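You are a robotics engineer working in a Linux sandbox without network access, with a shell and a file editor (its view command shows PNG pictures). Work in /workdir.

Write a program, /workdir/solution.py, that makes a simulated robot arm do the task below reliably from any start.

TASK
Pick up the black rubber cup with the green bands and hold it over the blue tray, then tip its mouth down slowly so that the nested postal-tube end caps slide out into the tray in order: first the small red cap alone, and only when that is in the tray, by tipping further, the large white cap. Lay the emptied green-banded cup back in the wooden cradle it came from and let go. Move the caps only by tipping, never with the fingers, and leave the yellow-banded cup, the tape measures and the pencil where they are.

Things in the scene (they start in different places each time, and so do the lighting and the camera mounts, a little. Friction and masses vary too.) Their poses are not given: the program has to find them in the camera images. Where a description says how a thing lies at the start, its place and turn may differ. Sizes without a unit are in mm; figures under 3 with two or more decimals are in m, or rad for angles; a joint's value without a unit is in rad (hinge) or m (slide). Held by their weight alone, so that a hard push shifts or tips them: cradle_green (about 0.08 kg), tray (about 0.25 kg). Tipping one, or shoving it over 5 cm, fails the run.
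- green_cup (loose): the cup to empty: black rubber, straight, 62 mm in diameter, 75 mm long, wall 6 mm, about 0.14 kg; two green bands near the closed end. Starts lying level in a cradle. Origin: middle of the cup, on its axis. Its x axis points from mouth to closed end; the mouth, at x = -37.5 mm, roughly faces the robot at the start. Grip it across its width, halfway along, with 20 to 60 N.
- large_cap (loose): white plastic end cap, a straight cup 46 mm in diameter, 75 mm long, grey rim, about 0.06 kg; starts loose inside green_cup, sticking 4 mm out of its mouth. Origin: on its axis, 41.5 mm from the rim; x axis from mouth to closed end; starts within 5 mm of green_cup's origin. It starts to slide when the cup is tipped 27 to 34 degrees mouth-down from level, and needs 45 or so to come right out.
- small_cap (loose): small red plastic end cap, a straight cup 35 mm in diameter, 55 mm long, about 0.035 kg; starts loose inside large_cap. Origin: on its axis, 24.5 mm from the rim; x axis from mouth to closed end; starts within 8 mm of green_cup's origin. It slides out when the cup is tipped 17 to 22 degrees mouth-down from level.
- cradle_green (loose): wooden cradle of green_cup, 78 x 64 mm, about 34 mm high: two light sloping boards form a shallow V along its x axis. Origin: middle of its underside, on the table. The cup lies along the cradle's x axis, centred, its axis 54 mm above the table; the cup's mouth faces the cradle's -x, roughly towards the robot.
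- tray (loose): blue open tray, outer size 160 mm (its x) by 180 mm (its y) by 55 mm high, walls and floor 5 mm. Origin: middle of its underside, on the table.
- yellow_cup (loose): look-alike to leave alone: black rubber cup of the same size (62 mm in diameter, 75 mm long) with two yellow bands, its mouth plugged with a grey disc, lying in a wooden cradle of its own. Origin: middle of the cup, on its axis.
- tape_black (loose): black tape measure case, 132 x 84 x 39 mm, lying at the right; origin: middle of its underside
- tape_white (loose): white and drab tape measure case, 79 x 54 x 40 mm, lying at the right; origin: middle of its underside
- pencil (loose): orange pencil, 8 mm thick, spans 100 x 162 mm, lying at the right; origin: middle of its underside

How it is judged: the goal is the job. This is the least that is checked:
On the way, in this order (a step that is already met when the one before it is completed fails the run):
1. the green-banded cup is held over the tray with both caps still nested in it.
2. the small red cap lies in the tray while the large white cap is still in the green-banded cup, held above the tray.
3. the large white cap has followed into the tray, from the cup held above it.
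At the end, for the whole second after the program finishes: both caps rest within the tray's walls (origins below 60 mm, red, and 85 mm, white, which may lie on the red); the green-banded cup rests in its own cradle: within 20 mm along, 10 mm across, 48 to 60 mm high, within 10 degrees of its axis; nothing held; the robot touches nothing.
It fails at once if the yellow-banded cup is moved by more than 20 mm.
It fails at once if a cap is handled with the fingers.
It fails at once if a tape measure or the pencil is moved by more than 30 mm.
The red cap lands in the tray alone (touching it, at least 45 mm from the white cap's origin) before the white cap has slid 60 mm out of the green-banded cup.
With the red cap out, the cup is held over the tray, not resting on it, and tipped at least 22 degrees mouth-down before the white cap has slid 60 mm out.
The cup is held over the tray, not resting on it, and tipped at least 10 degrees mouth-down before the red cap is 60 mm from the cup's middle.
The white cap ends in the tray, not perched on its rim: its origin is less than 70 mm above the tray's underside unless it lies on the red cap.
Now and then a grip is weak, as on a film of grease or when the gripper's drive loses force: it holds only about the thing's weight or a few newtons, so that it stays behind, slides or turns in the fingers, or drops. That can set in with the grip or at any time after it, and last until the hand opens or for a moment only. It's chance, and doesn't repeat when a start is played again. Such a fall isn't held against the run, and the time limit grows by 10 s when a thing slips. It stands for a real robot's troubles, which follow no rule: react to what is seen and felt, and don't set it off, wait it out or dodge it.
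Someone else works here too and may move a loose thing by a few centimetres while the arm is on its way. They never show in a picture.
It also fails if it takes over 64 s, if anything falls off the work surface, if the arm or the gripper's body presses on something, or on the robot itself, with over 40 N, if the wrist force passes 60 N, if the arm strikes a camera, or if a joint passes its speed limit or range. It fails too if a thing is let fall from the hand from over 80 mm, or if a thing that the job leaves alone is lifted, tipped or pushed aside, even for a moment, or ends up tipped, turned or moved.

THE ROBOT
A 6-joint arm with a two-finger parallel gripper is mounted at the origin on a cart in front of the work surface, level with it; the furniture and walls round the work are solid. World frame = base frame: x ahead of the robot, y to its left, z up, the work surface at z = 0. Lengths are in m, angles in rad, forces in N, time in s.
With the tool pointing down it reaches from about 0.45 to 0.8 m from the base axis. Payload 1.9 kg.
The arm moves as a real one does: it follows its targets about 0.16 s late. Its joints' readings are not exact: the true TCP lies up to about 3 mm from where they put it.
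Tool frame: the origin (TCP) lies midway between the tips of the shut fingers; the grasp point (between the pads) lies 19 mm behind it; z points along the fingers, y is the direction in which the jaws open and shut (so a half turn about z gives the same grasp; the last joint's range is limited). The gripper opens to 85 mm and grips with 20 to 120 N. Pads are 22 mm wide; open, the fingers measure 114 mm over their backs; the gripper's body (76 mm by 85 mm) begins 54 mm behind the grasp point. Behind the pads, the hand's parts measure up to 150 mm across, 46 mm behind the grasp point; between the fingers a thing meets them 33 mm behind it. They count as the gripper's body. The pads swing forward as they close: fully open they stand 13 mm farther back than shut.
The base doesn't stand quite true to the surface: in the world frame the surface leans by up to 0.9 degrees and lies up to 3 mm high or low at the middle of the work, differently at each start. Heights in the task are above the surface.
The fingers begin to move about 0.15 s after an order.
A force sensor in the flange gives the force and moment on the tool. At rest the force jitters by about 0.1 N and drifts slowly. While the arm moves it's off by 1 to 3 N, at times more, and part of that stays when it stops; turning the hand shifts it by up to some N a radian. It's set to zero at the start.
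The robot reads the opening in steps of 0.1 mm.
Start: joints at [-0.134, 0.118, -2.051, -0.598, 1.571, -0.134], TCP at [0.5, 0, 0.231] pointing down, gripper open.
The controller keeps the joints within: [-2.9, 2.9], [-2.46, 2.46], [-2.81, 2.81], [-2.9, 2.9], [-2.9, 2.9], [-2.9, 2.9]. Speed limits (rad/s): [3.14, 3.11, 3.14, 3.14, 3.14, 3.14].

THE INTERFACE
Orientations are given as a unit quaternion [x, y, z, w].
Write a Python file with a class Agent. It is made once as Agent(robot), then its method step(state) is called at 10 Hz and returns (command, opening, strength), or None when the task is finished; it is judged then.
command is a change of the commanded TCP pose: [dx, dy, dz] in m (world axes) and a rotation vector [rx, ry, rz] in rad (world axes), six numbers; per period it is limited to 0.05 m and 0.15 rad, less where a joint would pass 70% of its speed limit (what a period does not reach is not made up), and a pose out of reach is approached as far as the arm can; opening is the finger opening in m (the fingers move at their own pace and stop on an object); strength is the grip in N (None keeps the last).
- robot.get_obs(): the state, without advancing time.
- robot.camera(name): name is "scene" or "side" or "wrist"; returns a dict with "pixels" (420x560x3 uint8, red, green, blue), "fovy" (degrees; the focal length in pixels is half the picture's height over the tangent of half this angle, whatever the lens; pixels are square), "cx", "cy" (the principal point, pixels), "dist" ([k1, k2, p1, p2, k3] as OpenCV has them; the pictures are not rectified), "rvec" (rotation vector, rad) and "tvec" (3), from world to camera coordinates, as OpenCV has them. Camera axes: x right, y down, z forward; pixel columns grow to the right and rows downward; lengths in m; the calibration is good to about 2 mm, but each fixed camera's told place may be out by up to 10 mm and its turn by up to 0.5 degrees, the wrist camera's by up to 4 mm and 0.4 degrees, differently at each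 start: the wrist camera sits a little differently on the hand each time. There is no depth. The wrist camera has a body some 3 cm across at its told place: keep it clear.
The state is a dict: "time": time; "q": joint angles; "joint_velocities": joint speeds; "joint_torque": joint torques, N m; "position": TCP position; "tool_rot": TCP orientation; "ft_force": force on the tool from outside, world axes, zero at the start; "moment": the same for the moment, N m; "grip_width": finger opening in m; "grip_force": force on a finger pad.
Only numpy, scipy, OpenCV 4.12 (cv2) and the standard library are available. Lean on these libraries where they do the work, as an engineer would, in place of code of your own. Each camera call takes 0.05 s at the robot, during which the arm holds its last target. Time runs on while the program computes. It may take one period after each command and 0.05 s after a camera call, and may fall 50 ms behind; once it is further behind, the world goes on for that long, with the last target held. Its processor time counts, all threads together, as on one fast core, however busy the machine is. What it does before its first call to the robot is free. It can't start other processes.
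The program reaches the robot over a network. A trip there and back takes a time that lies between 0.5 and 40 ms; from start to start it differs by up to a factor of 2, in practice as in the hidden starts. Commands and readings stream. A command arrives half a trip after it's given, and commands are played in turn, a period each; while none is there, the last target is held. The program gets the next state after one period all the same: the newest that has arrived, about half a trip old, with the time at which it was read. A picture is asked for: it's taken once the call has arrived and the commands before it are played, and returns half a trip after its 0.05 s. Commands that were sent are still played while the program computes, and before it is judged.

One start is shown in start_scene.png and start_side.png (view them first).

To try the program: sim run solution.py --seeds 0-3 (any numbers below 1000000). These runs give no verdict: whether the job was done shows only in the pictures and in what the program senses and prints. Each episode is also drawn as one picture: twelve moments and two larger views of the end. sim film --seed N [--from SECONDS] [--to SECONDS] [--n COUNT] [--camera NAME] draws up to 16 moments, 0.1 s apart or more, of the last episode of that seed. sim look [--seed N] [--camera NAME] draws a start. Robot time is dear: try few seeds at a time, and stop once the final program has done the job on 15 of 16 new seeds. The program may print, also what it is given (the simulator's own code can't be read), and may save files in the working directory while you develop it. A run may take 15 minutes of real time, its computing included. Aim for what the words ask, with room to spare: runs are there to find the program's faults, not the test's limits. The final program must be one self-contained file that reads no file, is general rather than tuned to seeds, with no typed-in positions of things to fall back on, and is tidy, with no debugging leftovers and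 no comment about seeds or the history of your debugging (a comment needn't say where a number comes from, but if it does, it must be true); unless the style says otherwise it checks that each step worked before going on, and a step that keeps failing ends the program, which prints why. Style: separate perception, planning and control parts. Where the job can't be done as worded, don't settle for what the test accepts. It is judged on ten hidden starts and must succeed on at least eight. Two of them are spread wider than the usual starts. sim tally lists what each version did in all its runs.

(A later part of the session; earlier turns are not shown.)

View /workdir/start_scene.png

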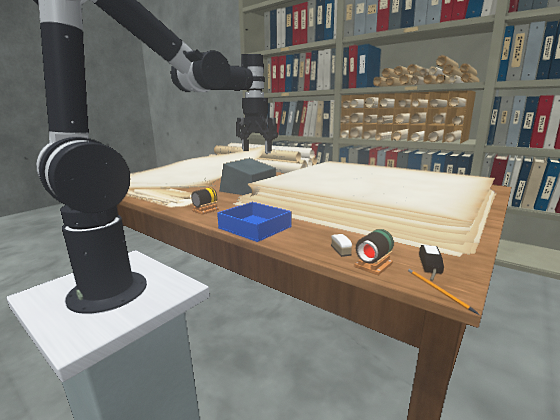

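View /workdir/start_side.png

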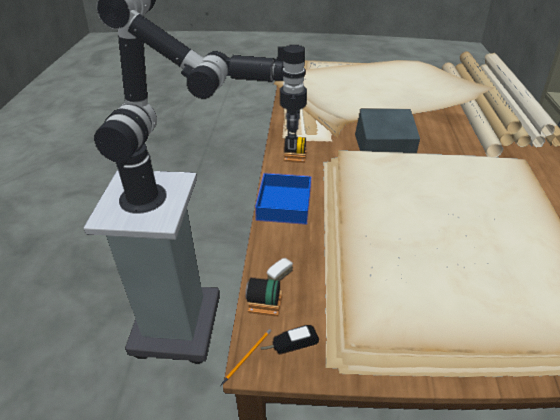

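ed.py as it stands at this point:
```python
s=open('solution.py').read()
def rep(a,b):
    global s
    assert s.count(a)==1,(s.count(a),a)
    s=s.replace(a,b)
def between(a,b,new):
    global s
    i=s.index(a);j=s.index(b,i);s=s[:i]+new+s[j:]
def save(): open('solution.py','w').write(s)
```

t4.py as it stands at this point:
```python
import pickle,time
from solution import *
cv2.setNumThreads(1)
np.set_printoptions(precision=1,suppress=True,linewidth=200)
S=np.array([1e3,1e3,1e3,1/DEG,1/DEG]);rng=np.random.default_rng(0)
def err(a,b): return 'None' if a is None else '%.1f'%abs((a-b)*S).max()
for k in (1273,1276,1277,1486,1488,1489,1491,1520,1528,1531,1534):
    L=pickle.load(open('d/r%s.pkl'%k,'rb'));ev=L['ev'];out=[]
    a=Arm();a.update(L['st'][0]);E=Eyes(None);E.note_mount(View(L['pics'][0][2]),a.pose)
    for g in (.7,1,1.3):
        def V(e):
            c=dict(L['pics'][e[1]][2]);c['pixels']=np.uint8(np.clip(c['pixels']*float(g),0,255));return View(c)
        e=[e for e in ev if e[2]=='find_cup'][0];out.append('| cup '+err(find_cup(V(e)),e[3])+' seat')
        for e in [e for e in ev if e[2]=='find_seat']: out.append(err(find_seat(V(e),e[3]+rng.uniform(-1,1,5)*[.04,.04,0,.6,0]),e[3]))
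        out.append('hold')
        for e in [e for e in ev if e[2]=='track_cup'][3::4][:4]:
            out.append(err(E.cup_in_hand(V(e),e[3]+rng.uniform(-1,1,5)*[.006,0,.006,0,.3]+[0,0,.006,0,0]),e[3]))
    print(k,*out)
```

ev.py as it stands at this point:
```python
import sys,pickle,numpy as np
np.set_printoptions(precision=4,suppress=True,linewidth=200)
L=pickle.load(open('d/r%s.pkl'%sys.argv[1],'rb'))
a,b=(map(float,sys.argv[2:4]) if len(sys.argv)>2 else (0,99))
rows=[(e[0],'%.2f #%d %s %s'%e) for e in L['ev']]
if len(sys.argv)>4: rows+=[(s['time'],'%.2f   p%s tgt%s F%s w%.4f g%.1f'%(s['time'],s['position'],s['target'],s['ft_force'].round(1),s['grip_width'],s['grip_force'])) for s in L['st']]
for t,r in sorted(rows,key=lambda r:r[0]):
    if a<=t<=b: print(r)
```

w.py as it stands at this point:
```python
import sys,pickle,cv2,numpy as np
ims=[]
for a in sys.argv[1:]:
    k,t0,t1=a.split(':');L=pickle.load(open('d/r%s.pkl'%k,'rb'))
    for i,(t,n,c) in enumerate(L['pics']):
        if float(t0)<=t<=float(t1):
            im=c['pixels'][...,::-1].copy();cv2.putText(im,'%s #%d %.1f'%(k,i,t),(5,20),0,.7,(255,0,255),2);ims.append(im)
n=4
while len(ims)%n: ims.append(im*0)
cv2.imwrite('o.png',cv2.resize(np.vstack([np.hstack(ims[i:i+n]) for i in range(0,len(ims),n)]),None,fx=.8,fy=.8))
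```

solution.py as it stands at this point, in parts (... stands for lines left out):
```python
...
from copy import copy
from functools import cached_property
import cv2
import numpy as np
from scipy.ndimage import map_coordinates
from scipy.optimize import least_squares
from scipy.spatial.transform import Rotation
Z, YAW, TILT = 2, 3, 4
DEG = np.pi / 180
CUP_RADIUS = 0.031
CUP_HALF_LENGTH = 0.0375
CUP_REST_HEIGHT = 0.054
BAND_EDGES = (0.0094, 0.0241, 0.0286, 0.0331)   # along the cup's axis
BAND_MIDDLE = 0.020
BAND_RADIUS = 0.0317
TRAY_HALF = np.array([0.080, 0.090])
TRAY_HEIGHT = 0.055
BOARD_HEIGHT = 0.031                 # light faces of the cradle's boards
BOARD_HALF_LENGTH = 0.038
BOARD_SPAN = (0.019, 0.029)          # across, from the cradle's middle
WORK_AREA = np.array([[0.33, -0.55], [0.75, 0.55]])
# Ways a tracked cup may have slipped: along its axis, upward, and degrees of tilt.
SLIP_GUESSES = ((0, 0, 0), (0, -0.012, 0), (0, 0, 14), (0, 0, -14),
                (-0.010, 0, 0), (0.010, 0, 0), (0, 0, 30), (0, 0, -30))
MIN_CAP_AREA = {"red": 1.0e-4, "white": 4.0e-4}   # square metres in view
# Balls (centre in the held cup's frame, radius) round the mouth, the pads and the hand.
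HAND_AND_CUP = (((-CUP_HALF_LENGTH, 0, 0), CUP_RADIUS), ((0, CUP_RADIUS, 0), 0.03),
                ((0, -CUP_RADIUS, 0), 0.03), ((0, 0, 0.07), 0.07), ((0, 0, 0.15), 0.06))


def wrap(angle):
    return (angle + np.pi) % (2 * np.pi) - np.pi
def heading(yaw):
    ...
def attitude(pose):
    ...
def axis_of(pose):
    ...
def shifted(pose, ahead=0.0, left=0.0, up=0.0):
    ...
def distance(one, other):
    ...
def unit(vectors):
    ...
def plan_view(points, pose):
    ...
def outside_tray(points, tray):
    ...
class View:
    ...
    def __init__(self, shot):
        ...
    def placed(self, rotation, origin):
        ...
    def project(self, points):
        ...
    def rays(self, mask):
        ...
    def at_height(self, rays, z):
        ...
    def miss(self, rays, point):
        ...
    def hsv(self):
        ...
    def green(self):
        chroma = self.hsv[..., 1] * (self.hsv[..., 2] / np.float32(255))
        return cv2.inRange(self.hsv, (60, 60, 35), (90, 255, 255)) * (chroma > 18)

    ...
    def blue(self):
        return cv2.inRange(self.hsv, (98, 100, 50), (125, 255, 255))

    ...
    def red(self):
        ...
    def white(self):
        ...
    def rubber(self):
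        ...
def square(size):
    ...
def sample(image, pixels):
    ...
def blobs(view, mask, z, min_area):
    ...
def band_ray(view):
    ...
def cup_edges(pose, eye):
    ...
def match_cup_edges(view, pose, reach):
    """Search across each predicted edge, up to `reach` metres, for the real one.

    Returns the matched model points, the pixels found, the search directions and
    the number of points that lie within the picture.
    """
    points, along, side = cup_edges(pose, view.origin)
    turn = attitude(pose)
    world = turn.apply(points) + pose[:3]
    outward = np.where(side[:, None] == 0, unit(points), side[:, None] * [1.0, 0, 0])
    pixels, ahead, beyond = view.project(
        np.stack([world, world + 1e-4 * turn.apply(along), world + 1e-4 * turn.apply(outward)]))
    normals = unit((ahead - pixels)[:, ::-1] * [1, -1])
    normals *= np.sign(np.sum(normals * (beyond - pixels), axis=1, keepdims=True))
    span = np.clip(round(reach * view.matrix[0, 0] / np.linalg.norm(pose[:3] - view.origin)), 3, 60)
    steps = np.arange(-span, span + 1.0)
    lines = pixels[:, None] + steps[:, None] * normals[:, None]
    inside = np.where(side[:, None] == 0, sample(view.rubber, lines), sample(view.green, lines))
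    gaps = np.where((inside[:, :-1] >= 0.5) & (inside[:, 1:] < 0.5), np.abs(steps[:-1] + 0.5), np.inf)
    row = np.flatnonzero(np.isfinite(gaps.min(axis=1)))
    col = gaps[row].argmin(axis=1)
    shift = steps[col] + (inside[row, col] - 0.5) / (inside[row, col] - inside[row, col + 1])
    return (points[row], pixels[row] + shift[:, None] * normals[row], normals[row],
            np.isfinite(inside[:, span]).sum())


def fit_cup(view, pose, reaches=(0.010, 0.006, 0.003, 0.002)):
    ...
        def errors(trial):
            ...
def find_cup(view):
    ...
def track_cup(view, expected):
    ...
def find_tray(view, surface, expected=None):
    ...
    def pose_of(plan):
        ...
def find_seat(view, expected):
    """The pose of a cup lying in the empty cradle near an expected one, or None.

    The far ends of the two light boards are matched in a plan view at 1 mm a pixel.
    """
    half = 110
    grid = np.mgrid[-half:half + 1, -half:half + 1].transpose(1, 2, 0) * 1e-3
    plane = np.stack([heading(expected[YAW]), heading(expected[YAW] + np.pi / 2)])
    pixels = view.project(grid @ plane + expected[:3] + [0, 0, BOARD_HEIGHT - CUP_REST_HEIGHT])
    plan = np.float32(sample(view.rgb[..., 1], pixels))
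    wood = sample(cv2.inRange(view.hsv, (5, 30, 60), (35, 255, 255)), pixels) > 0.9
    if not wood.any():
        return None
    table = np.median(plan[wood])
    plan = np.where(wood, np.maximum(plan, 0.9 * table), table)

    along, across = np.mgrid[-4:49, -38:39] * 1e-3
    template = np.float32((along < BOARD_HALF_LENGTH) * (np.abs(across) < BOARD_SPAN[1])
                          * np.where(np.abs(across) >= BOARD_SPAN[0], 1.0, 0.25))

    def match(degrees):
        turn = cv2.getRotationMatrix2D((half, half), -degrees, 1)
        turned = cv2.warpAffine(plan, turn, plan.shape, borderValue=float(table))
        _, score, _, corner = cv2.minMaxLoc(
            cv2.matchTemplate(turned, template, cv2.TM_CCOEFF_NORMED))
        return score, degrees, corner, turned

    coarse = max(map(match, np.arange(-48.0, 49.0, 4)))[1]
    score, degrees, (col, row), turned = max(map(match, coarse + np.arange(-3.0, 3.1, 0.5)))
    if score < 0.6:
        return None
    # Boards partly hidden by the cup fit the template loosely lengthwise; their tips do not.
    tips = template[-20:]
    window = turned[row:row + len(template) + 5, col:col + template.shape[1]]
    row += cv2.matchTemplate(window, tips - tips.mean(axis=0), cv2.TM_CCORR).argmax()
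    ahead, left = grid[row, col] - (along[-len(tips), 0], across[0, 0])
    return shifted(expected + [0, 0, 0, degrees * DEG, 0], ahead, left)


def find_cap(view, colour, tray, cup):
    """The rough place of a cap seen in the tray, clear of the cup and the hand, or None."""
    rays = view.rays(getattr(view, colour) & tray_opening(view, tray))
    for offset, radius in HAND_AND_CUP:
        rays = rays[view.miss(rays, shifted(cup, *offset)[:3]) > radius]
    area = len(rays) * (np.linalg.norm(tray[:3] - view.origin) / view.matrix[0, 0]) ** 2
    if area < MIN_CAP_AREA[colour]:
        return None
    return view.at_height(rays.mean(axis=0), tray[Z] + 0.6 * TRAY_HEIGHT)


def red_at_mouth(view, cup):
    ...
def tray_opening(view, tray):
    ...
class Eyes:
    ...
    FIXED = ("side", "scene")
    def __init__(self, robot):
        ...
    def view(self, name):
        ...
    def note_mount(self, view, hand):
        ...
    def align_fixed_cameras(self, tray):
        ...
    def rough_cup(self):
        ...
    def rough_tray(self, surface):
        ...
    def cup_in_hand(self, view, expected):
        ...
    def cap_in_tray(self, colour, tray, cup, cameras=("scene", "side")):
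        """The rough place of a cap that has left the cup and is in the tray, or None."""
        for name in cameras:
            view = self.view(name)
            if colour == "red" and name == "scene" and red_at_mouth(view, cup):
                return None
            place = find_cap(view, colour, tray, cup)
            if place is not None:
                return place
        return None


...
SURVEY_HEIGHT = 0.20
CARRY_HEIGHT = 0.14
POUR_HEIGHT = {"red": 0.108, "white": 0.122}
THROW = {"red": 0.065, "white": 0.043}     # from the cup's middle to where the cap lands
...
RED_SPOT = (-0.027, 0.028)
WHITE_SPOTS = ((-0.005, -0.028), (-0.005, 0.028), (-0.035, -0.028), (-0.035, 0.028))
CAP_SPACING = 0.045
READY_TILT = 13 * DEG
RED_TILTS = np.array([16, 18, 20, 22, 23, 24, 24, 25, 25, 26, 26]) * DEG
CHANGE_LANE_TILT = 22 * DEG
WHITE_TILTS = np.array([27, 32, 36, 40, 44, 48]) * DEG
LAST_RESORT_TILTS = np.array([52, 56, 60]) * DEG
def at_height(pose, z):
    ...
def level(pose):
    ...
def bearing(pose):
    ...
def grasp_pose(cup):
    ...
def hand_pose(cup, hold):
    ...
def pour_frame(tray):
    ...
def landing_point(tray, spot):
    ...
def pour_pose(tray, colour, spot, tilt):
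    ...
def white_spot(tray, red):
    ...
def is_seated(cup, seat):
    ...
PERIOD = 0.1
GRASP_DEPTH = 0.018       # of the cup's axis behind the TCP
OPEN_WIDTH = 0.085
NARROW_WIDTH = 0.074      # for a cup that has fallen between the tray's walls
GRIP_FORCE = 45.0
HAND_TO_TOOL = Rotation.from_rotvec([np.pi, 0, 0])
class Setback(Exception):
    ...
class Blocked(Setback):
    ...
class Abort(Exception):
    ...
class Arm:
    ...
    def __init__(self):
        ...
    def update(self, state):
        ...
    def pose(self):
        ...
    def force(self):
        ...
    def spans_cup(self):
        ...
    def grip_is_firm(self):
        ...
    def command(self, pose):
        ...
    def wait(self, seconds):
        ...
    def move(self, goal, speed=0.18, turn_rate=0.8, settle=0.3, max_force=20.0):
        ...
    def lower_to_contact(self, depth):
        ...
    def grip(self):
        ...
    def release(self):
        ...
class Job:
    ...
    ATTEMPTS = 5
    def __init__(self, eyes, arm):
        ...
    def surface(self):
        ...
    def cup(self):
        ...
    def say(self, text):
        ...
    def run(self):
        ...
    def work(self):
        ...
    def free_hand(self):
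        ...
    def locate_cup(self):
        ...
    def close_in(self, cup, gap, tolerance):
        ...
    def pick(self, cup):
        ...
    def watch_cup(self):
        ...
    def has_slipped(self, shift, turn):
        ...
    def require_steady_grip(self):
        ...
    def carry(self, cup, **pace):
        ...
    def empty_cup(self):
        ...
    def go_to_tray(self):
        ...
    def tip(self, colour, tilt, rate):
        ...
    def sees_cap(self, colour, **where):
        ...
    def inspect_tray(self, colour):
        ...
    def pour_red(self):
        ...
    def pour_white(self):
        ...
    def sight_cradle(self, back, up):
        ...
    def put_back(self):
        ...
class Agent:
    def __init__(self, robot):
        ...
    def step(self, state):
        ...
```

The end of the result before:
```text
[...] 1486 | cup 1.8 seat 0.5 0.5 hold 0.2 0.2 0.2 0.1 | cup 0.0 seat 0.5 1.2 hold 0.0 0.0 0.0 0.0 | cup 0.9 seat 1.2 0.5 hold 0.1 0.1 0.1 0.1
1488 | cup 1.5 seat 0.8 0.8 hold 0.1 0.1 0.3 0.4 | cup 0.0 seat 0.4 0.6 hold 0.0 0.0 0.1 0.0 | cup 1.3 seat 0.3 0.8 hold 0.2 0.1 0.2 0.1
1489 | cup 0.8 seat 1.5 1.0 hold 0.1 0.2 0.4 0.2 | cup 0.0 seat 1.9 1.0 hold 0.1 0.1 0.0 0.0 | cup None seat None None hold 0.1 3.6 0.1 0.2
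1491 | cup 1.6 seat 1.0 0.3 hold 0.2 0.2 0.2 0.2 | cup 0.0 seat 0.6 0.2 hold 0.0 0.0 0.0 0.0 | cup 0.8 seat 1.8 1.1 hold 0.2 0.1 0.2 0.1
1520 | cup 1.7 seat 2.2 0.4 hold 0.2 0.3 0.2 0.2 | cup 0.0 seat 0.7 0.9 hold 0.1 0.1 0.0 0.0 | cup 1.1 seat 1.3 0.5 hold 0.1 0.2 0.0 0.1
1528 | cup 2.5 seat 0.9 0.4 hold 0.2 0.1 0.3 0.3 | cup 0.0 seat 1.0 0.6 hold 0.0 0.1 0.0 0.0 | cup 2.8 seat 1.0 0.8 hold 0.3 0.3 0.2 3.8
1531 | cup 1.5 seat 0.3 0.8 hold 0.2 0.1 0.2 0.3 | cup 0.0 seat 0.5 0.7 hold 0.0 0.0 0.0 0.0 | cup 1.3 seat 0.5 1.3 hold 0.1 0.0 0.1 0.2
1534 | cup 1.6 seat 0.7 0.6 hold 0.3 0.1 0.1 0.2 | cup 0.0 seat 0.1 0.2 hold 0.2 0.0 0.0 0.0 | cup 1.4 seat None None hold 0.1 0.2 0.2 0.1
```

```bash
cd /workdir; python3 - <<'E'
import pickle
from solution import *
ims=[]
for k in (1489,1534,1528):
    L=pickle.load(open('d/r%s.pkl'%k,'rb'));ev=L['ev'];row=[]
    for n in ('find_cup','find_seat'):
        e=[e for e in ev if e[2]==n][0];p=L['pics'][e[1]][2]['pixels']
        for g in (1,1.3): row.append(np.uint8(np.clip(p*float(g),0,255))[...,::-1])
        v=View(L['pics'][e[1]][2])
        for o in ([(-.01,0,.031),(.017,0,.031)] if n=='find_cup' else [(.02,.024,-.023),(.02,0,-.023),(.02,.05,-.023)]):
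            u=np.int32(v.project(shifted(e[3],*o)[:3]));print(k,n,p[u[1],u[0]],v.hsv[u[1],u[0]])
    ims.append(np.hstack(row))
cv2.imwrite('o.png',cv2.resize(np.vstack(ims),None,fx=.7,fy=.7))
E
```

View /workdir/o.png

```text
1489 find_cup [54 54 56] [ 0  0 52]
1489 find_cup [ 93 183 141] [ 76 123 183]
1489 find_seat [255 249 195] [ 27  59 255]
1489 find_seat [235 165  90] [ 15 155 235]
1489 find_seat [228 173 118] [ 15 123 228]
1534 find_cup [50 45 47] [165  20  50]
1534 find_cup [ 79 143 109] [ 75 118 143]
1534 find_seat [250 202 131] [ 19 114 245]
1534 find_seat [243 166  95] [ 15 158 242]
1534 find_seat [214 150  97] [ 13 138 212]
1528 find_cup [55 53 49] [20 27 57]
1528 find_cup [ 87 150 122] [ 76 111 152]
1528 find_seat [247 201 134] [ 18 117 247]
1528 find_seat [217 141  77] [ 14 165 217]
1528 find_seat [185 131  87] [ 13 136 184]
```

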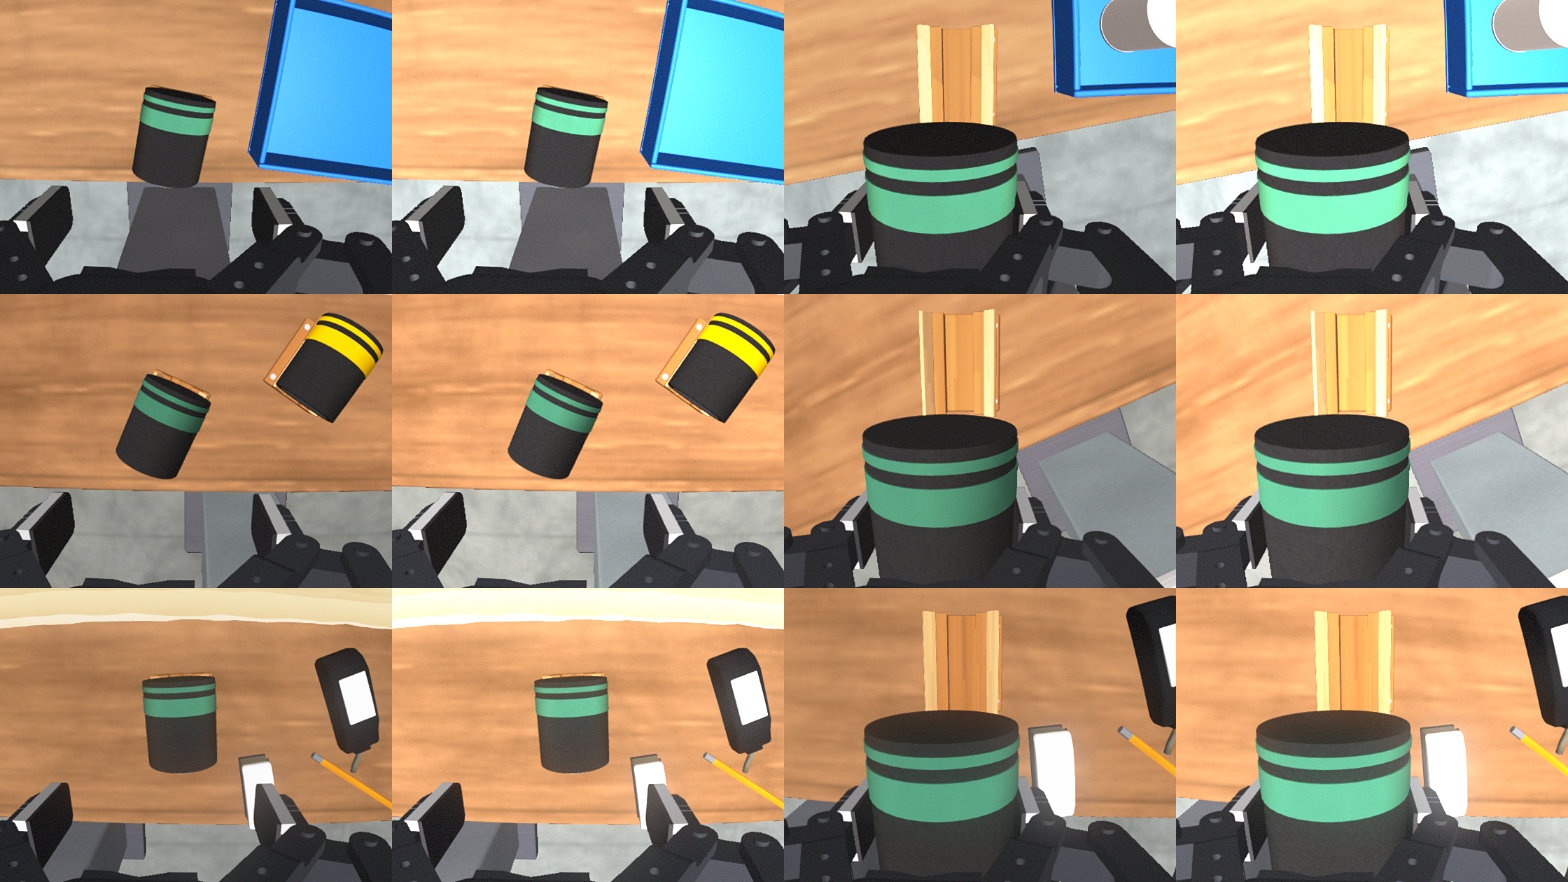

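```bash
cd /workdir; cat > t5.py <<'E'
import pickle
src=open('solution.py').read().replace("    if score < 0.6:","    print('%.2f'%score,end=' ')\n    if score < 0.6:");exec(src)
for k in (1273,1276,1277,1486,1488,1489,1491,1520,1528,1531,1534):
    L=pickle.load(open('d/r%s.pkl'%k,'rb'));ev=L['ev'];print(k,end=' ')
    for g in (.7,1,1.3):
        for e in [e for e in ev if e[2]=='find_seat']:
            c=dict(L['pics'][e[1]][2]);c['pixels']=np.uint8(np.clip(c['pixels']*float(g),0,255));find_seat(View(c),e[3])
        print('|',end=' ')
    print('no empty cradle:',end=' ')
    for e in [e for e in ev if e[2]=='find_cup']:
        for o in ([0,0,0,0,0],[.06,.08,0,0,0],[.06,-.08,0,0,0]): find_seat(View(L['pics'][e[1]][2]),level(e[3])+o)
    print()
E
python3 t5.py; python3 - <<'E'
from ed import *
between("    plan = np.float32(sample(view.rgb","    along, across = np.mgrid",'''    red, green, blue = (sample(view.rgb[..., channel], pixels) for channel in range(3))
    wood = (red > blue + 0.1) | (red > 0.97)
    if not wood.any():
        return None
    yellowness = green / (red + 1e-3)
    table = np.median(yellowness[wood])
    plan = np.float32(np.where(wood, yellowness, table) - table)

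''')
rep('''                          * np.where(np.abs(across) >= BOARD_SPAN[0], 1.0, 0.25))''','''                          * (np.abs(across) >= BOARD_SPAN[0]))''')
rep(", borderValue=float(table))",")")
rep("(90, 255, 255)","(85, 255, 255)")
rep('''        return cv2.inRange(self.hsv, (98, 100, 50), (125, 255, 255))
''','''        overexposed = cv2.inRange(self.hsv, (88, 70, 235), (125, 255, 255))
        return cv2.inRange(self.hsv, (98, 100, 50), (125, 255, 255)) | overexposed
''')
save()
E
echo; python3 t5.py; python3 t4.py
```

```text
1273 0.87 0.88 | 0.87 0.88 | 0.88 0.90 | no empty cradle: 0.39 0.43 0.46 0.40 0.42 0.42 
1276 0.83 0.83 | 0.83 0.83 | 0.83 0.83 | no empty cradle: 0.50 0.47 0.43 0.49 0.47 0.45 
1277 0.91 0.92 | 0.91 0.92 | 0.88 0.89 | no empty cradle: 0.44 0.42 0.44 0.44 0.46 0.44 
1486 0.76 0.76 | 0.76 0.76 | 0.68 0.75 | no empty cradle: 0.40 0.39 0.32 0.42 0.40 0.34 
1488 0.93 0.94 | 0.93 0.94 | 0.81 0.85 | no empty cradle: 0.41 0.59 0.40 0.42 0.48 0.40 
1489 0.89 0.89 | 0.89 0.89 | 0.50 0.41 | no empty cradle: 0.39 0.42 0.33 0.35 0.38 0.36 
1491 0.92 0.93 | 0.92 0.93 | 0.91 0.92 | no empty cradle: 0.45 0.40 0.43 0.46 0.36 0.42 
1520 0.90 0.90 | 0.90 0.90 | 0.90 0.90 | no empty cradle: 0.48 0.52 0.44 0.51 0.51 0.49 
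1528 0.91 0.91 | 0.91 0.91 | 0.91 0.91 | no empty cradle: 0.45 0.46 0.41 0.44 0.45 0.47 
1531 0.85 0.87 | 0.85 0.87 | 0.85 0.87 | no empty cradle: 0.44 0.49 0.47 0.46 0.48 0.39 
1534 0.67 0.68 | 0.67 0.68 | 0.52 0.51 | no empty cradle: 0.52 0.48 0.43 0.51 0.39 0.41 

1273 0.97 1.00 | 1.00 0.79 | 1.00 1.00 | no empty cradle: 0.31 1.00 1.00 0.26 1.00 1.00 
1276 1.00 1.00 | 1.00 1.00 | 1.00 1.00 | no empty cradle: 0.28 0.88 0.72 0.26 1.00 0.29 
1277 1.00 1.00 | 1.00 1.00 | 1.00 1.00 | no empty cradle: 0.22 0.88 1.00 0.27 1.00 1.00 
1486 1.00 0.84 | 1.00 1.00 | 1.00 1.00 | no empty cradle: 0.24 0.93 0.22 0.24 1.00 0.99 
1488 1.00 0.95 | 1.00 1.00 | 1.00 1.00 | no empty cradle: 0.34 0.57 0.39 0.36 1.00 0.34 
1489 1.00 1.00 | 1.00 1.00 | 1.00 1.00 | no empty cradle: 0.31 0.77 1.00 0.38 0.52 1.00 
1491 1.00 0.94 | 1.00 1.00 | 1.00 1.00 | no empty cradle: 0.28 0.27 0.30 0.30 1.00 1.00 
1520 1.00 1.00 | 1.00 1.00 | 1.00 1.00 | no empty cradle: 0.24 1.00 1.00 0.24 1.00 0.31 
1528 1.00 1.00 | 1.00 1.00 | 1.00 1.00 | no empty cradle: 0.39 1.00 1.00 0.54 1.00 1.00 
1531 1.00 1.00 | 1.00 1.00 | 1.00 1.00 | no empty cradle: 0.26 0.31 1.00 0.27 1.00 1.00 
1534 1.00 1.00 | 1.00 1.00 | 1.00 1.00 | no empty cradle: 0.31 0.88 1.00 0.35 1.00 1.00 
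1273 | cup 1.9 seat 42.1 48.0 hold 0.2 0.2 0.2 0.3 | cup 0.0 seat 44.9 80.8 hold 0.0 0.1 0.1 0.0 | cup 0.7 seat 70.7 86.0 hold 0.1 0.2 0.2 0.1
1276 | cup 1.8 seat 48.8 43.9 hold 0.5 0.0 0.3 0.3 | cup 0.0 seat 112.2 110.4 hold 0.1 0.1 0.1 0.0 | cup 1.7 seat 106.4 66.5 hold 0.3 0.2 0.1 0.1
1277 | cup 1.3 seat 63.5 117.0 hold 0.1 0.1 0.2 0.3 | cup 0.0 seat 113.2 78.1 hold 0.0 0.0 0.1 0.0 | cup 1.2 seat 1.8 52.9 hold 0.1 0.1 0.1 0.1
1486 | cup 1.8 seat 38.6 42.1 hold 0.2 0.2 0.2 0.1 | cup 0.0 seat 57.5 57.7 hold 0.0 0.0 0.0 0.0 | cup 0.9 seat 53.1 43.3 hold 0.1 0.1 0.1 0.1
1488 | cup 1.5 seat 60.2 82.7 hold 0.1 0.2 0.3 0.4 | cup 0.0 seat 53.8 91.2 hold 0.0 0.0 0.1 0.0 | cup 1.3 seat 0.3 100.0 hold 0.2 0.1 0.2 0.1
1489 | cup 0.8 seat 31.8 1.5 hold 0.1 0.2 0.4 0.2 | cup 0.0 seat 1.9 124.1 hold 0.1 0.0 0.0 0.0 | cup 1.2 seat 27.4 57.8 hold 0.1 0.0 0.1 0.2
1491 | cup 1.6 seat 38.6 101.5 hold 0.2 0.2 0.2 0.2 | cup 0.0 seat 90.7 68.4 hold 0.0 0.1 0.0 0.0 | cup 0.8 seat 158.7 1.1 hold 0.2 0.1 0.1 0.1
1520 | cup 1.7 seat 1.7 61.9 hold 0.2 0.3 0.2 0.2 | cup 0.0 seat 77.1 120.4 hold 0.1 0.1 0.0 0.0 | cup 1.1 seat 85.7 80.2 hold 0.1 0.2 0.0 0.1
1528 | cup 2.5 seat 106.3 33.4 hold 0.2 0.3 0.3 0.3 | cup 0.0 seat 114.9 41.7 hold 0.0 0.1 0.0 0.1 | cup 2.8 seat 162.4 131.4 hold 0.3 0.3 0.4 3.7
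1531 | cup 1.5 seat 0.8 110.4 hold 0.2 0.1 0.2 0.3 | cup 0.0 seat 88.8 51.5 hold 0.0 0.0 0.0 0.0 | cup 1.3 seat 39.6 138.9 hold 0.1 0.0 0.0 0.2
1534 | cup 1.6 seat 41.9 36.9 hold 0.3 0.1 0.1 0.2 | cup 0.0 seat 1.0 105.4 hold 0.2 0.0 0.0 0.0 | cup 1.4 seat 36.9 51.5 hold 0.1 0.1 0.1 0.1
```

```bash
cd /workdir; python3 - <<'E'
from ed import *
rep('''        _, score, _, corner = cv2.minMaxLoc(
            cv2.matchTemplate(turned, template, cv2.TM_CCOEFF_NORMED))
''','''        contrast = cv2.matchTemplate(turned, template, cv2.TM_CCOEFF) / template.sum()
        likeness = cv2.matchTemplate(turned, template, cv2.TM_CCOEFF_NORMED)
        _, score, _, corner = cv2.minMaxLoc(likeness * (contrast > 0.015))
''')
save()
E
python3 t5.py; python3 t4.py
```

```text
1273 0.83 0.79 | 0.83 0.79 | 0.88 0.91 | no empty cradle: -0.00 0.00 -0.00 -0.00 0.34 -0.00 
1276 0.85 0.85 | 0.85 0.85 | 0.87 0.88 | no empty cradle: -0.00 -0.00 -0.00 -0.00 -0.00 0.29 
1277 0.92 0.92 | 0.92 0.92 | 0.82 0.84 | no empty cradle: -0.00 0.11 0.33 -0.00 -0.00 0.33 
1486 0.82 0.84 | 0.82 0.84 | 0.64 0.67 | no empty cradle: 0.00 -0.00 0.00 0.00 -0.00 0.00 
1488 0.95 0.95 | 0.95 0.95 | 0.77 0.78 | no empty cradle: 0.19 0.57 0.39 0.18 0.33 0.30 
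1489 0.93 0.93 | 0.93 0.93 | 0.84 0.81 | no empty cradle: 0.00 0.00 0.00 0.15 0.00 0.31 
1491 0.93 0.94 | 0.93 0.94 | 0.93 0.94 | no empty cradle: -0.00 -0.00 0.00 0.00 -0.00 0.38 
1520 0.83 0.83 | 0.83 0.83 | 0.91 0.91 | no empty cradle: 0.21 0.30 0.28 0.23 0.29 0.29 
1528 0.88 0.89 | 0.88 0.89 | 0.95 0.94 | no empty cradle: 0.39 0.29 0.36 0.54 0.28 0.39 
1531 0.88 0.87 | 0.88 0.87 | 0.80 0.82 | no empty cradle: 0.24 0.31 0.25 0.22 0.38 0.32 
1534 0.77 0.80 | 0.77 0.80 | 0.53 0.61 | no empty cradle: -0.00 0.00 0.24 -0.00 0.34 -0.00 
1273 | cup 1.9 seat 1.2 0.5 hold 0.2 0.2 0.2 0.3 | cup 0.0 seat 1.3 0.4 hold 0.0 0.1 0.1 0.0 | cup 0.7 seat 0.5 0.4 hold 0.1 0.2 0.2 0.1
1276 | cup 1.8 seat 1.0 0.8 hold 0.5 0.0 0.3 0.3 | cup 0.0 seat 1.2 0.8 hold 0.1 0.1 0.1 0.0 | cup 1.7 seat 1.5 0.6 hold 0.3 0.2 0.1 0.1
1277 | cup 1.3 seat 0.5 0.7 hold 0.1 0.1 0.2 0.3 | cup 0.0 seat 1.5 1.4 hold 0.0 0.0 0.1 0.0 | cup 1.2 seat 1.8 0.1 hold 0.1 0.1 0.1 0.1
1486 | cup 1.8 seat 0.5 0.8 hold 0.2 0.2 0.2 0.1 | cup 0.0 seat 1.0 1.0 hold 0.0 0.0 0.0 0.0 | cup 0.9 seat 1.2 0.5 hold 0.1 0.1 0.1 0.1
1488 | cup 1.5 seat 0.8 0.8 hold 0.1 0.2 0.3 0.4 | cup 0.0 seat 0.4 0.6 hold 0.0 0.0 0.1 0.0 | cup 1.3 seat 0.3 0.8 hold 0.2 0.1 0.2 0.1
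1489 | cup 0.8 seat 1.5 1.5 hold 0.1 0.2 0.4 0.2 | cup 0.0 seat 1.9 1.0 hold 0.1 0.0 0.0 0.0 | cup 1.2 seat 0.5 0.6 hold 0.1 0.0 0.1 0.2
1491 | cup 1.6 seat 1.5 0.3 hold 0.2 0.2 0.2 0.2 | cup 0.0 seat 0.6 0.2 hold 0.0 0.1 0.0 0.0 | cup 0.8 seat 1.8 1.1 hold 0.2 0.1 0.1 0.1
1520 | cup 1.7 seat 1.7 0.4 hold 0.2 0.3 0.2 0.2 | cup 0.0 seat 0.7 0.9 hold 0.1 0.1 0.0 0.0 | cup 1.1 seat 1.3 1.2 hold 0.1 0.2 0.0 0.1
1528 | cup 2.5 seat 1.9 0.4 hold 0.2 0.3 0.3 0.3 | cup 0.0 seat 1.0 0.6 hold 0.0 0.1 0.0 0.1 | cup 2.8 seat 0.3 0.8 hold 0.3 0.3 0.4 3.7
1531 | cup 1.5 seat 0.8 1.0 hold 0.2 0.1 0.2 0.3 | cup 0.0 seat 0.9 0.7 hold 0.0 0.0 0.0 0.0 | cup 1.3 seat 1.2 0.3 hold 0.1 0.0 0.0 0.2
1534 | cup 1.6 seat 1.2 0.7 hold 0.3 0.1 0.1 0.2 | cup 0.0 seat 1.0 0.7 hold 0.2 0.0 0.0 0.0 | cup 1.4 seat None None hold 0.1 0.1 0.1 0.1
```

```bash
cd /workdir; cat solution.py suffix.py > dev.py; cat >> dev.py <<'F'
_B=Agent
_c=Eyes.cap_in_tray
Eyes.cap_in_tray=lambda s,col,t,c,cameras=("scene","side"): None if col=='red' and 'wrist' not in cameras else _c(s,col,t,c,cameras[:1] if col=='red' else cameras)
class Agent(_B):
    weak=1;moved=0
    def step(s,st):
        o=super().step(st)
        if o is None: return o
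        job=s.commands.gi_frame.f_locals['self']
        if 'white' in job.poured and not s.moved: s.moved=1; job.seat=job.seat+[.03,.02,0,.15,0]
        if s.weak and o[1]==0: s.weak=2; return o[0],.064,o[2]
        if s.weak==2: s.weak=0
        return o
F
sim run dev.py --seeds 14 | tee out.txt; k=$(awk '/log/{print $2}' out.txt); python3 ev.py $k | grep -v find_tray | awk '$1<9 || $3!="track_cup"'; sed -n '/^class Job/,$p' solution.py; awk 'length>100' solution.py
```

```text
seed 14: ran (48.62 s)
  peaks (forces smoothed over 0.04 s; joint_speed as a share of its limit): {'wrist_N': 12.6, 'joint_speed': 0.5}
  printed:
      6.7 s: setback: the grip was too weak to lift the cup
     47.3 s: stopped: the red cap was not seen in the tray after tipping twice
    log 1901
seed 14 drawn, picture: /workdir/pics/film_19_14.png
1 run
1.22 #3 find_cup [0.492  0.0177 0.0527 0.1437 0.001 ]
2.39 #4 track_cup [0.4918 0.0171 0.0531 0.1396 0.0001]
3.67 #5 track_cup [ 0.4916  0.017   0.0535  0.1416 -0.0006]
5.24 #6 track_cup [-0.0005 -0.     -0.0001  0.0022 -0.0025]
6.02 #7 track_cup [-0.0003 -0.     -0.0149  0.0023 -0.0015]
9.07 #9 find_cup [0.492  0.0176 0.0526 0.1409 0.0009]
26.62 #30 find_cap None
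38.39 #43 find_cap None
42.37 #44 find_seat [0.4956 0.0175 0.0536 0.1334 0.    ]
43.34 #45 find_seat [0.4956 0.0175 0.0536 0.1247 0.    ]
class Job:
    """The steps of the task, each one checked, and what is done when one fails."""

    ATTEMPTS = 5

    def __init__(self, eyes, arm):
        self.eyes, self.arm = eyes, arm
        self.seat = None          # the cup's pose in its cradle
        self.tray = None
        self.hold = None          # the cup's pose in the hand
        self.first_hold = None
        self.spots = {"red": RED_SPOT, "white": WHITE_SPOTS[0]}
        self.headroom = 0.0       # added to the pouring height when the cup meets something
        self.poured = set()
        self.in_order = True

    @property
    def surface(self):
        return self.seat[Z] - CUP_REST_HEIGHT

    @property
    def cup(self):
        """The pose of the held cup."""
        return shifted(self.arm.target, *self.hold[:3]) + [0, 0, 0, 0, self.hold[TILT]]

    def say(self, text):
        print(f"{self.arm.state['time']:5.1f} s: {text}")

    def run(self):
        self.eyes.note_mount(self.eyes.view("wrist"), self.arm.pose)
        self.tray = self.eyes.rough_tray(0.0)
        try:
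            for attempt in range(self.ATTEMPTS):
                try:
                    if attempt:
                        yield from self.free_hand()
                    yield from self.work()
                    if not self.in_order:
                        raise Abort("the caps are in the tray, but the red one did not land alone")
                    self.say("done: both caps are in the tray and the cup is in its cradle")
                    return
                except Setback as setback:
                    self.say(f"setback: {setback}")
            self.say(f"stopped: the job failed {self.ATTEMPTS} times, for the reasons above")
        except Abort as reason:
            self.say(f"stopped: {reason}")

    def work(self):
        cup = yield from self.locate_cup()
        if self.seat is None:
            self.seat = level(cup)
        if "white" in self.poured and is_seated(cup, self.seat):
            return
        yield from self.pick(cup)
        if "white" not in self.poured:
            yield from self.empty_cup()
        yield from self.put_back()
        for colour in ("red", "white"):
            if colour not in self.poured:
                raise Abort(f"the {colour} cap was not seen in the tray after tipping twice")
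        cup = find_cup(self.eyes.view("wrist"))
        if cup is None or not is_seated(cup, self.seat):
            raise Setback("the cup does not lie properly in its cradle")

    def free_hand(self):
        """After a setback: lay the cup down if it is still held, and open the hand."""
        if self.arm.carrying:
            yield from self.put_back()
        else:
            yield from self.arm.release()
            yield from self.arm.move(at_height(self.arm.target, SURVEY_HEIGHT))

    # Picking up

    def locate_cup(self):
        for _ in range(3):
            place = self.eyes.rough_cup()
            if place is None:       # the hand itself may hide the bands
                yield from self.arm.move(shifted(level(self.arm.target), up=0.04))
                continue
            yield from self.arm.move(np.array([place[0] - 0.02, place[1], SURVEY_HEIGHT, 0, 0]),
                                     speed=0.25, turn_rate=1.0)
            cup = find_cup(self.eyes.view("wrist"))
            if cup is not None:
                return cup
        raise Abort("the green-banded cup cannot be found")

    def close_in(self, cup, gap, tolerance):
        """Bring the open hand to a gap from the cup, following the cup if it has moved."""
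        for _ in range(4):
            yield from self.arm.move(shifted(grasp_pose(cup), up=gap),
                                     speed=0.15 if gap else 0.07, max_force=12.0)
            view, expected = self.eyes.view("wrist"), cup
            cup = track_cup(view, expected)
            if cup is None:
                cup = find_cup(view)
            if cup is None or (not gap and distance(cup, expected) > 0.012):
                break
            if distance(cup, expected) < tolerance:
                return cup
        raise Setback("the cup moved as the hand came to it")

    def pick(self, cup):
        if self.tray is not None and outside_tray(cup, self.tray) < -0.02:
            self.arm.opening = NARROW_WIDTH
        cup = yield from self.close_in(cup, 0.06, 0.008)
        cup = yield from self.close_in(cup, 0.0, 0.004)
        if self.hold is None or is_seated(cup, self.seat):
            self.seat = level(cup)
        self.hold = np.array([0, 0, 0, 0, cup[TILT] - self.arm.target[TILT]])
        yield from self.arm.grip()
        self.watch_cup()
        self.first_hold = self.hold
        grasp = self.arm.target
        yield from self.arm.move(grasp + [0, 0, 0.015, 0, 0], speed=0.03, settle=0.2)
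        self.watch_cup()
        if self.has_slipped(0.003, 4 * DEG) or not self.arm.grip_is_firm:
            sunk = max(self.first_hold[Z] - self.hold[Z], 0.0)
            yield from self.arm.move(grasp + [0, 0, sunk + 0.001, 0, 0], speed=0.03)
            self.arm.carrying = False
            raise Setback("the grip was too weak to lift the cup")
        yield from self.carry(level(at_height(self.cup, self.surface + CARRY_HEIGHT)), settle=0.0)
        self.watch_cup()
        self.require_steady_grip()

    # Holding

    def watch_cup(self):
        """Measure how the cup sits in the hand; returns the picture."""
        view = self.eyes.view("wrist")
        hold = self.eyes.cup_in_hand(view, self.hold)
        if hold is not None and np.linalg.norm(hold[:3]) < CUP_HALF_LENGTH:
            self.hold = hold
        return view

    def has_slipped(self, shift, turn):
        return (distance(self.hold, self.first_hold) > shift
                or abs(self.hold[TILT] - self.first_hold[TILT]) > turn)

    def require_steady_grip(self):
        if self.has_slipped(0.005, 10 * DEG):
            raise Setback("the cup slipped in the fingers")

    def carry(self, cup, **pace):
        yield from self.arm.move(hand_pose(cup, self.hold), **pace)

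    # Pouring

    def empty_cup(self):
        yield from self.go_to_tray()
        for colour, pour in (("red", self.pour_red), ("white", self.pour_white)):
            if colour not in self.poured:
                if not (yield from pour()):
                    return
                if colour == "red" and self.sees_cap("white", cameras=("scene",)):
                    self.in_order = False
                self.poured.add(colour)
                self.say(f"the {colour} cap is in the tray (tilt {self.cup[TILT] / DEG:.0f} deg)")

    def go_to_tray(self):
        self.headroom = 0.0
        for _ in range(3):
            if self.tray is None:     # the arm may hide it
                yield from self.carry(at_height(self.cup, SURVEY_HEIGHT))
            else:
                expected = at_height(self.tray, self.surface)
                above = pour_pose(expected, "red", RED_SPOT, 0.0)
                yield from self.carry(at_height(above, self.surface + CARRY_HEIGHT))
                tray = find_tray(self.watch_cup(), self.surface, expected)
                self.require_steady_grip()
                if tray is not None:
                    self.tray = tray
                    self.eyes.align_fixed_cameras(tray)
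                    return
            self.tray = self.eyes.rough_tray(self.surface)
        raise Setback("the tray cannot be found")

    def tip(self, colour, tilt, rate):
        """Tip to an angle over the tray, then check on the grip and the tray's place."""
        while True:
            pose = pour_pose(self.tray, colour, self.spots[colour], tilt)
            try:
                yield from self.carry(pose + [0, 0, self.headroom, 0, 0], speed=0.05,
                                      turn_rate=rate, settle=PERIOD, max_force=8.0)
                break
            except Blocked:
                self.headroom += 0.012
                if self.headroom > 0.025:
                    raise
                yield from self.carry(self.cup + [0, 0, 0.012, 0, 0], max_force=np.inf)
        tray = find_tray(self.watch_cup(), self.surface, self.tray)
        if tray is not None and 0.010 < distance(tray, self.tray) < 0.08 and tilt < 30 * DEG:
            self.tray = tray

    def sees_cap(self, colour, **where):
        return self.eyes.cap_in_tray(colour, self.tray, self.cup, **where) is not None

    def inspect_tray(self, colour):
        """Level the cup and look into the tray with the wrist camera."""
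        yield from self.carry(level(at_height(self.cup, self.surface + CARRY_HEIGHT + 0.01)))
        above = self.cup
        yield from self.carry(shifted(above, ahead=-0.12, up=0.03))
        seen = self.sees_cap(colour, cameras=("wrist", "side", "scene"))
        yield from self.carry(above)
        return seen

    def pour_red(self):
        for extra in (0.0, 2 * DEG):
            yield from self.tip("red", READY_TILT, 10 * DEG)
            for tilt in RED_TILTS + extra:
                yield from self.tip("red", tilt, 5 * DEG)
                if self.sees_cap("red"):
                    yield from self.arm.wait(0.6)
                    if self.sees_cap("red"):
                        return True
                self.require_steady_grip()
            if (yield from self.inspect_tray("red")):
                return True
        return False

    def pour_white(self):
        yield from self.tip("white", CHANGE_LANE_TILT, 9 * DEG)
        self.require_steady_grip()
        red = self.eyes.cap_in_tray("red", self.tray, self.cup, cameras=("side", "scene"))
        if red is not None and white_spot(self.tray, red) != self.spots["white"]:
            self.spots["white"] = white_spot(self.tray, red)
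            yield from self.tip("white", CHANGE_LANE_TILT, 9 * DEG)
        for tilts in (WHITE_TILTS, LAST_RESORT_TILTS):
            for tilt in tilts:
                yield from self.tip("white", tilt, 9 * DEG)
            # Rising while still tipped frees a cap that leans on the cup's lip.
            yield from self.carry(self.cup + [0, 0, 0.025, 0, 0], speed=0.04)
            if self.sees_cap("white"):
                return True
        return (yield from self.inspect_tray("white"))

    # Putting back

    def sight_cradle(self, back, up):
        """Hold the cup short of the cradle, where the camera sees past it, and find the seat."""
        for _ in range(4):
            yield from self.carry(shifted(self.seat, ahead=-back, up=up), speed=0.2, turn_rate=0.9)
            expected = self.seat
            seat = find_seat(self.watch_cup(), expected)
            if seat is None:
                back, up = min(back + 0.03, 0.085), up + 0.02
                continue
            self.seat = seat
            if distance(seat, expected) < 0.010 and abs(seat[YAW] - expected[YAW]) < 6 * DEG:
                return
        raise Setback("the cradle cannot be found")

    def put_back(self):
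        if distance(level(self.cup), at_height(self.seat, self.cup[Z])) > 0.07:
            height = max(self.cup[Z], self.surface + CARRY_HEIGHT)
            yield from self.carry(level(at_height(self.cup, height)), turn_rate=0.7, settle=0.0)
            yield from self.sight_cradle(0.03, CARRY_HEIGHT - CUP_REST_HEIGHT)
        yield from self.sight_cradle(0.04, 0.04)
        yield from self.carry(shifted(self.seat, up=0.018), settle=0.0)
        self.watch_cup()
        yield from self.carry(shifted(self.seat, up=0.004), speed=0.03)
        if not (yield from self.arm.lower_to_contact(0.014)):
            self.watch_cup()
            if not is_seated(self.cup, self.seat):
                raise Setback("the cup did not meet the cradle")
        yield from self.arm.release()
        yield from self.arm.move(shifted(self.arm.target, up=0.09), speed=0.1)


class Agent:
    def __init__(self, robot):
        cv2.setNumThreads(1)
        self.arm = Arm()
        self.commands = Job(Eyes(robot), self.arm).run()

    def step(self, state):
        self.arm.update(state)
        command = next(self.commands, None)
        return None if command is None else (command, self.arm.opening, GRIP_FORCE)
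    gaps = np.where((inside[:, :-1] >= 0.5) & (inside[:, 1:] < 0.5), np.abs(steps[:-1] + 0.5), np.inf)
    pixel = np.linalg.norm(pose_of(fit.x)[:3] - view.origin) / view.matrix[0, 0] / -rays[:, Z].mean()
```

```bash
cd /workdir; python3 w.py 1901:26:27 1901:38:44
```

View /workdir/o.png

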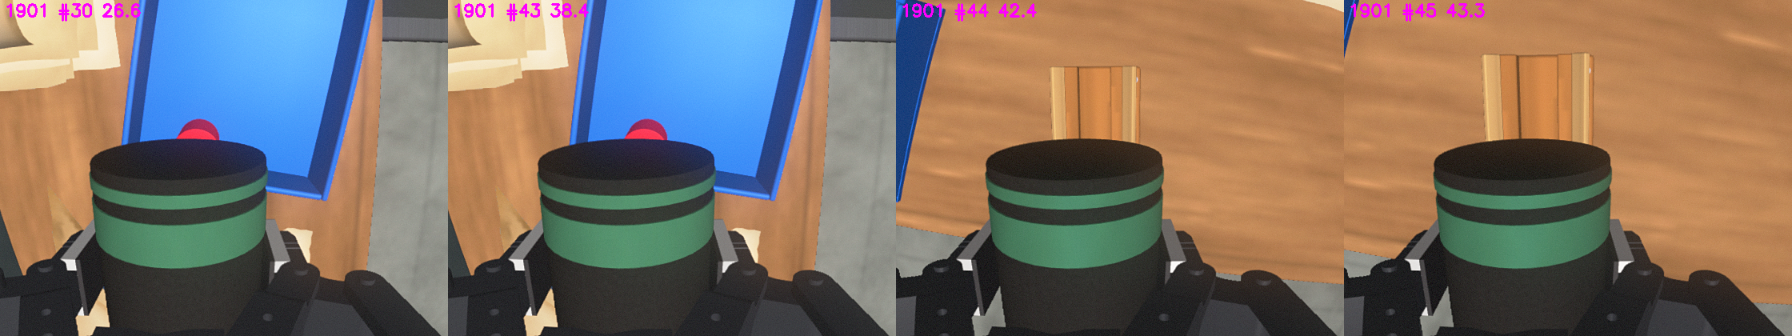

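```bash
cd /workdir; sed -n '/^_B=Agent/,$p' dev.py > inj2.py; python3 - <<'E'
from ed import *
between("# Balls (centre","\n\ndef wrap",'''# Balls (centre in the held cup's frame, radius) round parts that could pass for a cap.
MOUTH_AND_PADS = (((-CUP_HALF_LENGTH, 0, 0), CUP_RADIUS),
                  ((0, CUP_RADIUS, 0), 0.03), ((0, -CUP_RADIUS, 0), 0.03))
HAND_BODY = (((0, 0, 0.07), 0.07), ((0, 0, 0.15), 0.06))
''')
rep("def find_cap(view, colour, tray, cup):","def find_cap(view, colour, tray, cup, balls):")
rep("clear of the cup and the hand, or None","clear of balls round the cup, or None")
rep("in HAND_AND_CUP:","in balls:")
rep("            place = find_cap(view, colour, tray, cup)\n","""            balls = MOUTH_AND_PADS + (HAND_BODY if name in self.FIXED else ())
            place = find_cap(view, colour, tray, cup, balls)
""")
rep("ahead=-0.12, up=0.03","ahead=-0.135, up=0.03")
rep("    gaps = np.where((inside[:, :-1] >= 0.5) & (inside[:, 1:] < 0.5), np.abs","    leaving = (inside[:, :-1] >= 0.5) & (inside[:, 1:] < 0.5)\n    gaps = np.where(leaving, np.abs")
rep("np.linalg.norm(pose_of(fit.x)[:3] - view.origin)","distance(pose_of(fit.x), view.origin)")
rep("np.linalg.norm(pose[:3] - view.origin)","distance(pose, view.origin)")
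rep("np.linalg.norm(tray[:3] - view.origin)","distance(tray, view.origin)")
save()
E
cat solution.py suffix.py inj2.py > dev.py; sim run dev.py --seeds 14 | tee out.txt; k=$(awk '/log/{print $2}' out.txt); python3 ev.py $k | grep -E 'find_(cup|seat|cap)'
```

```text
seed 14: ran (48.23 s)
  peaks (forces smoothed over 0.04 s; joint_speed as a share of its limit): {'wrist_N': 12.18, 'joint_speed': 0.49}
  printed:
      6.7 s: setback: the grip was too weak to lift the cup
     28.0 s: the red cap is in the tray (tilt 0 deg)
     36.1 s: the white cap is in the tray (tilt 48 deg)
     46.8 s: done: both caps are in the tray and the cup is in its cradle
    log 1972
seed 14 drawn, picture: /workdir/pics/film_20_14.png
1 run
1.22 #3 find_cup [0.492  0.0177 0.0527 0.1437 0.001 ]
9.07 #9 find_cup [0.492  0.0176 0.0526 0.1409 0.0009]
26.62 #30 find_cap [0.5437 0.306  0.0326]
27.99 #31 find_cap None
36.06 #39 find_cap [0.5235 0.3288 0.0326]
39.84 #40 find_seat None
40.83 #41 find_seat [0.4954 0.0167 0.0536 0.1525 0.    ]
41.71 #42 find_seat [0.4954 0.0167 0.0536 0.1438 0.    ]
42.89 #43 find_seat [0.4954 0.0167 0.0536 0.1525 0.    ]
46.84 #45 find_cup [0.4974 0.0167 0.0532 0.15   0.0048]
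```

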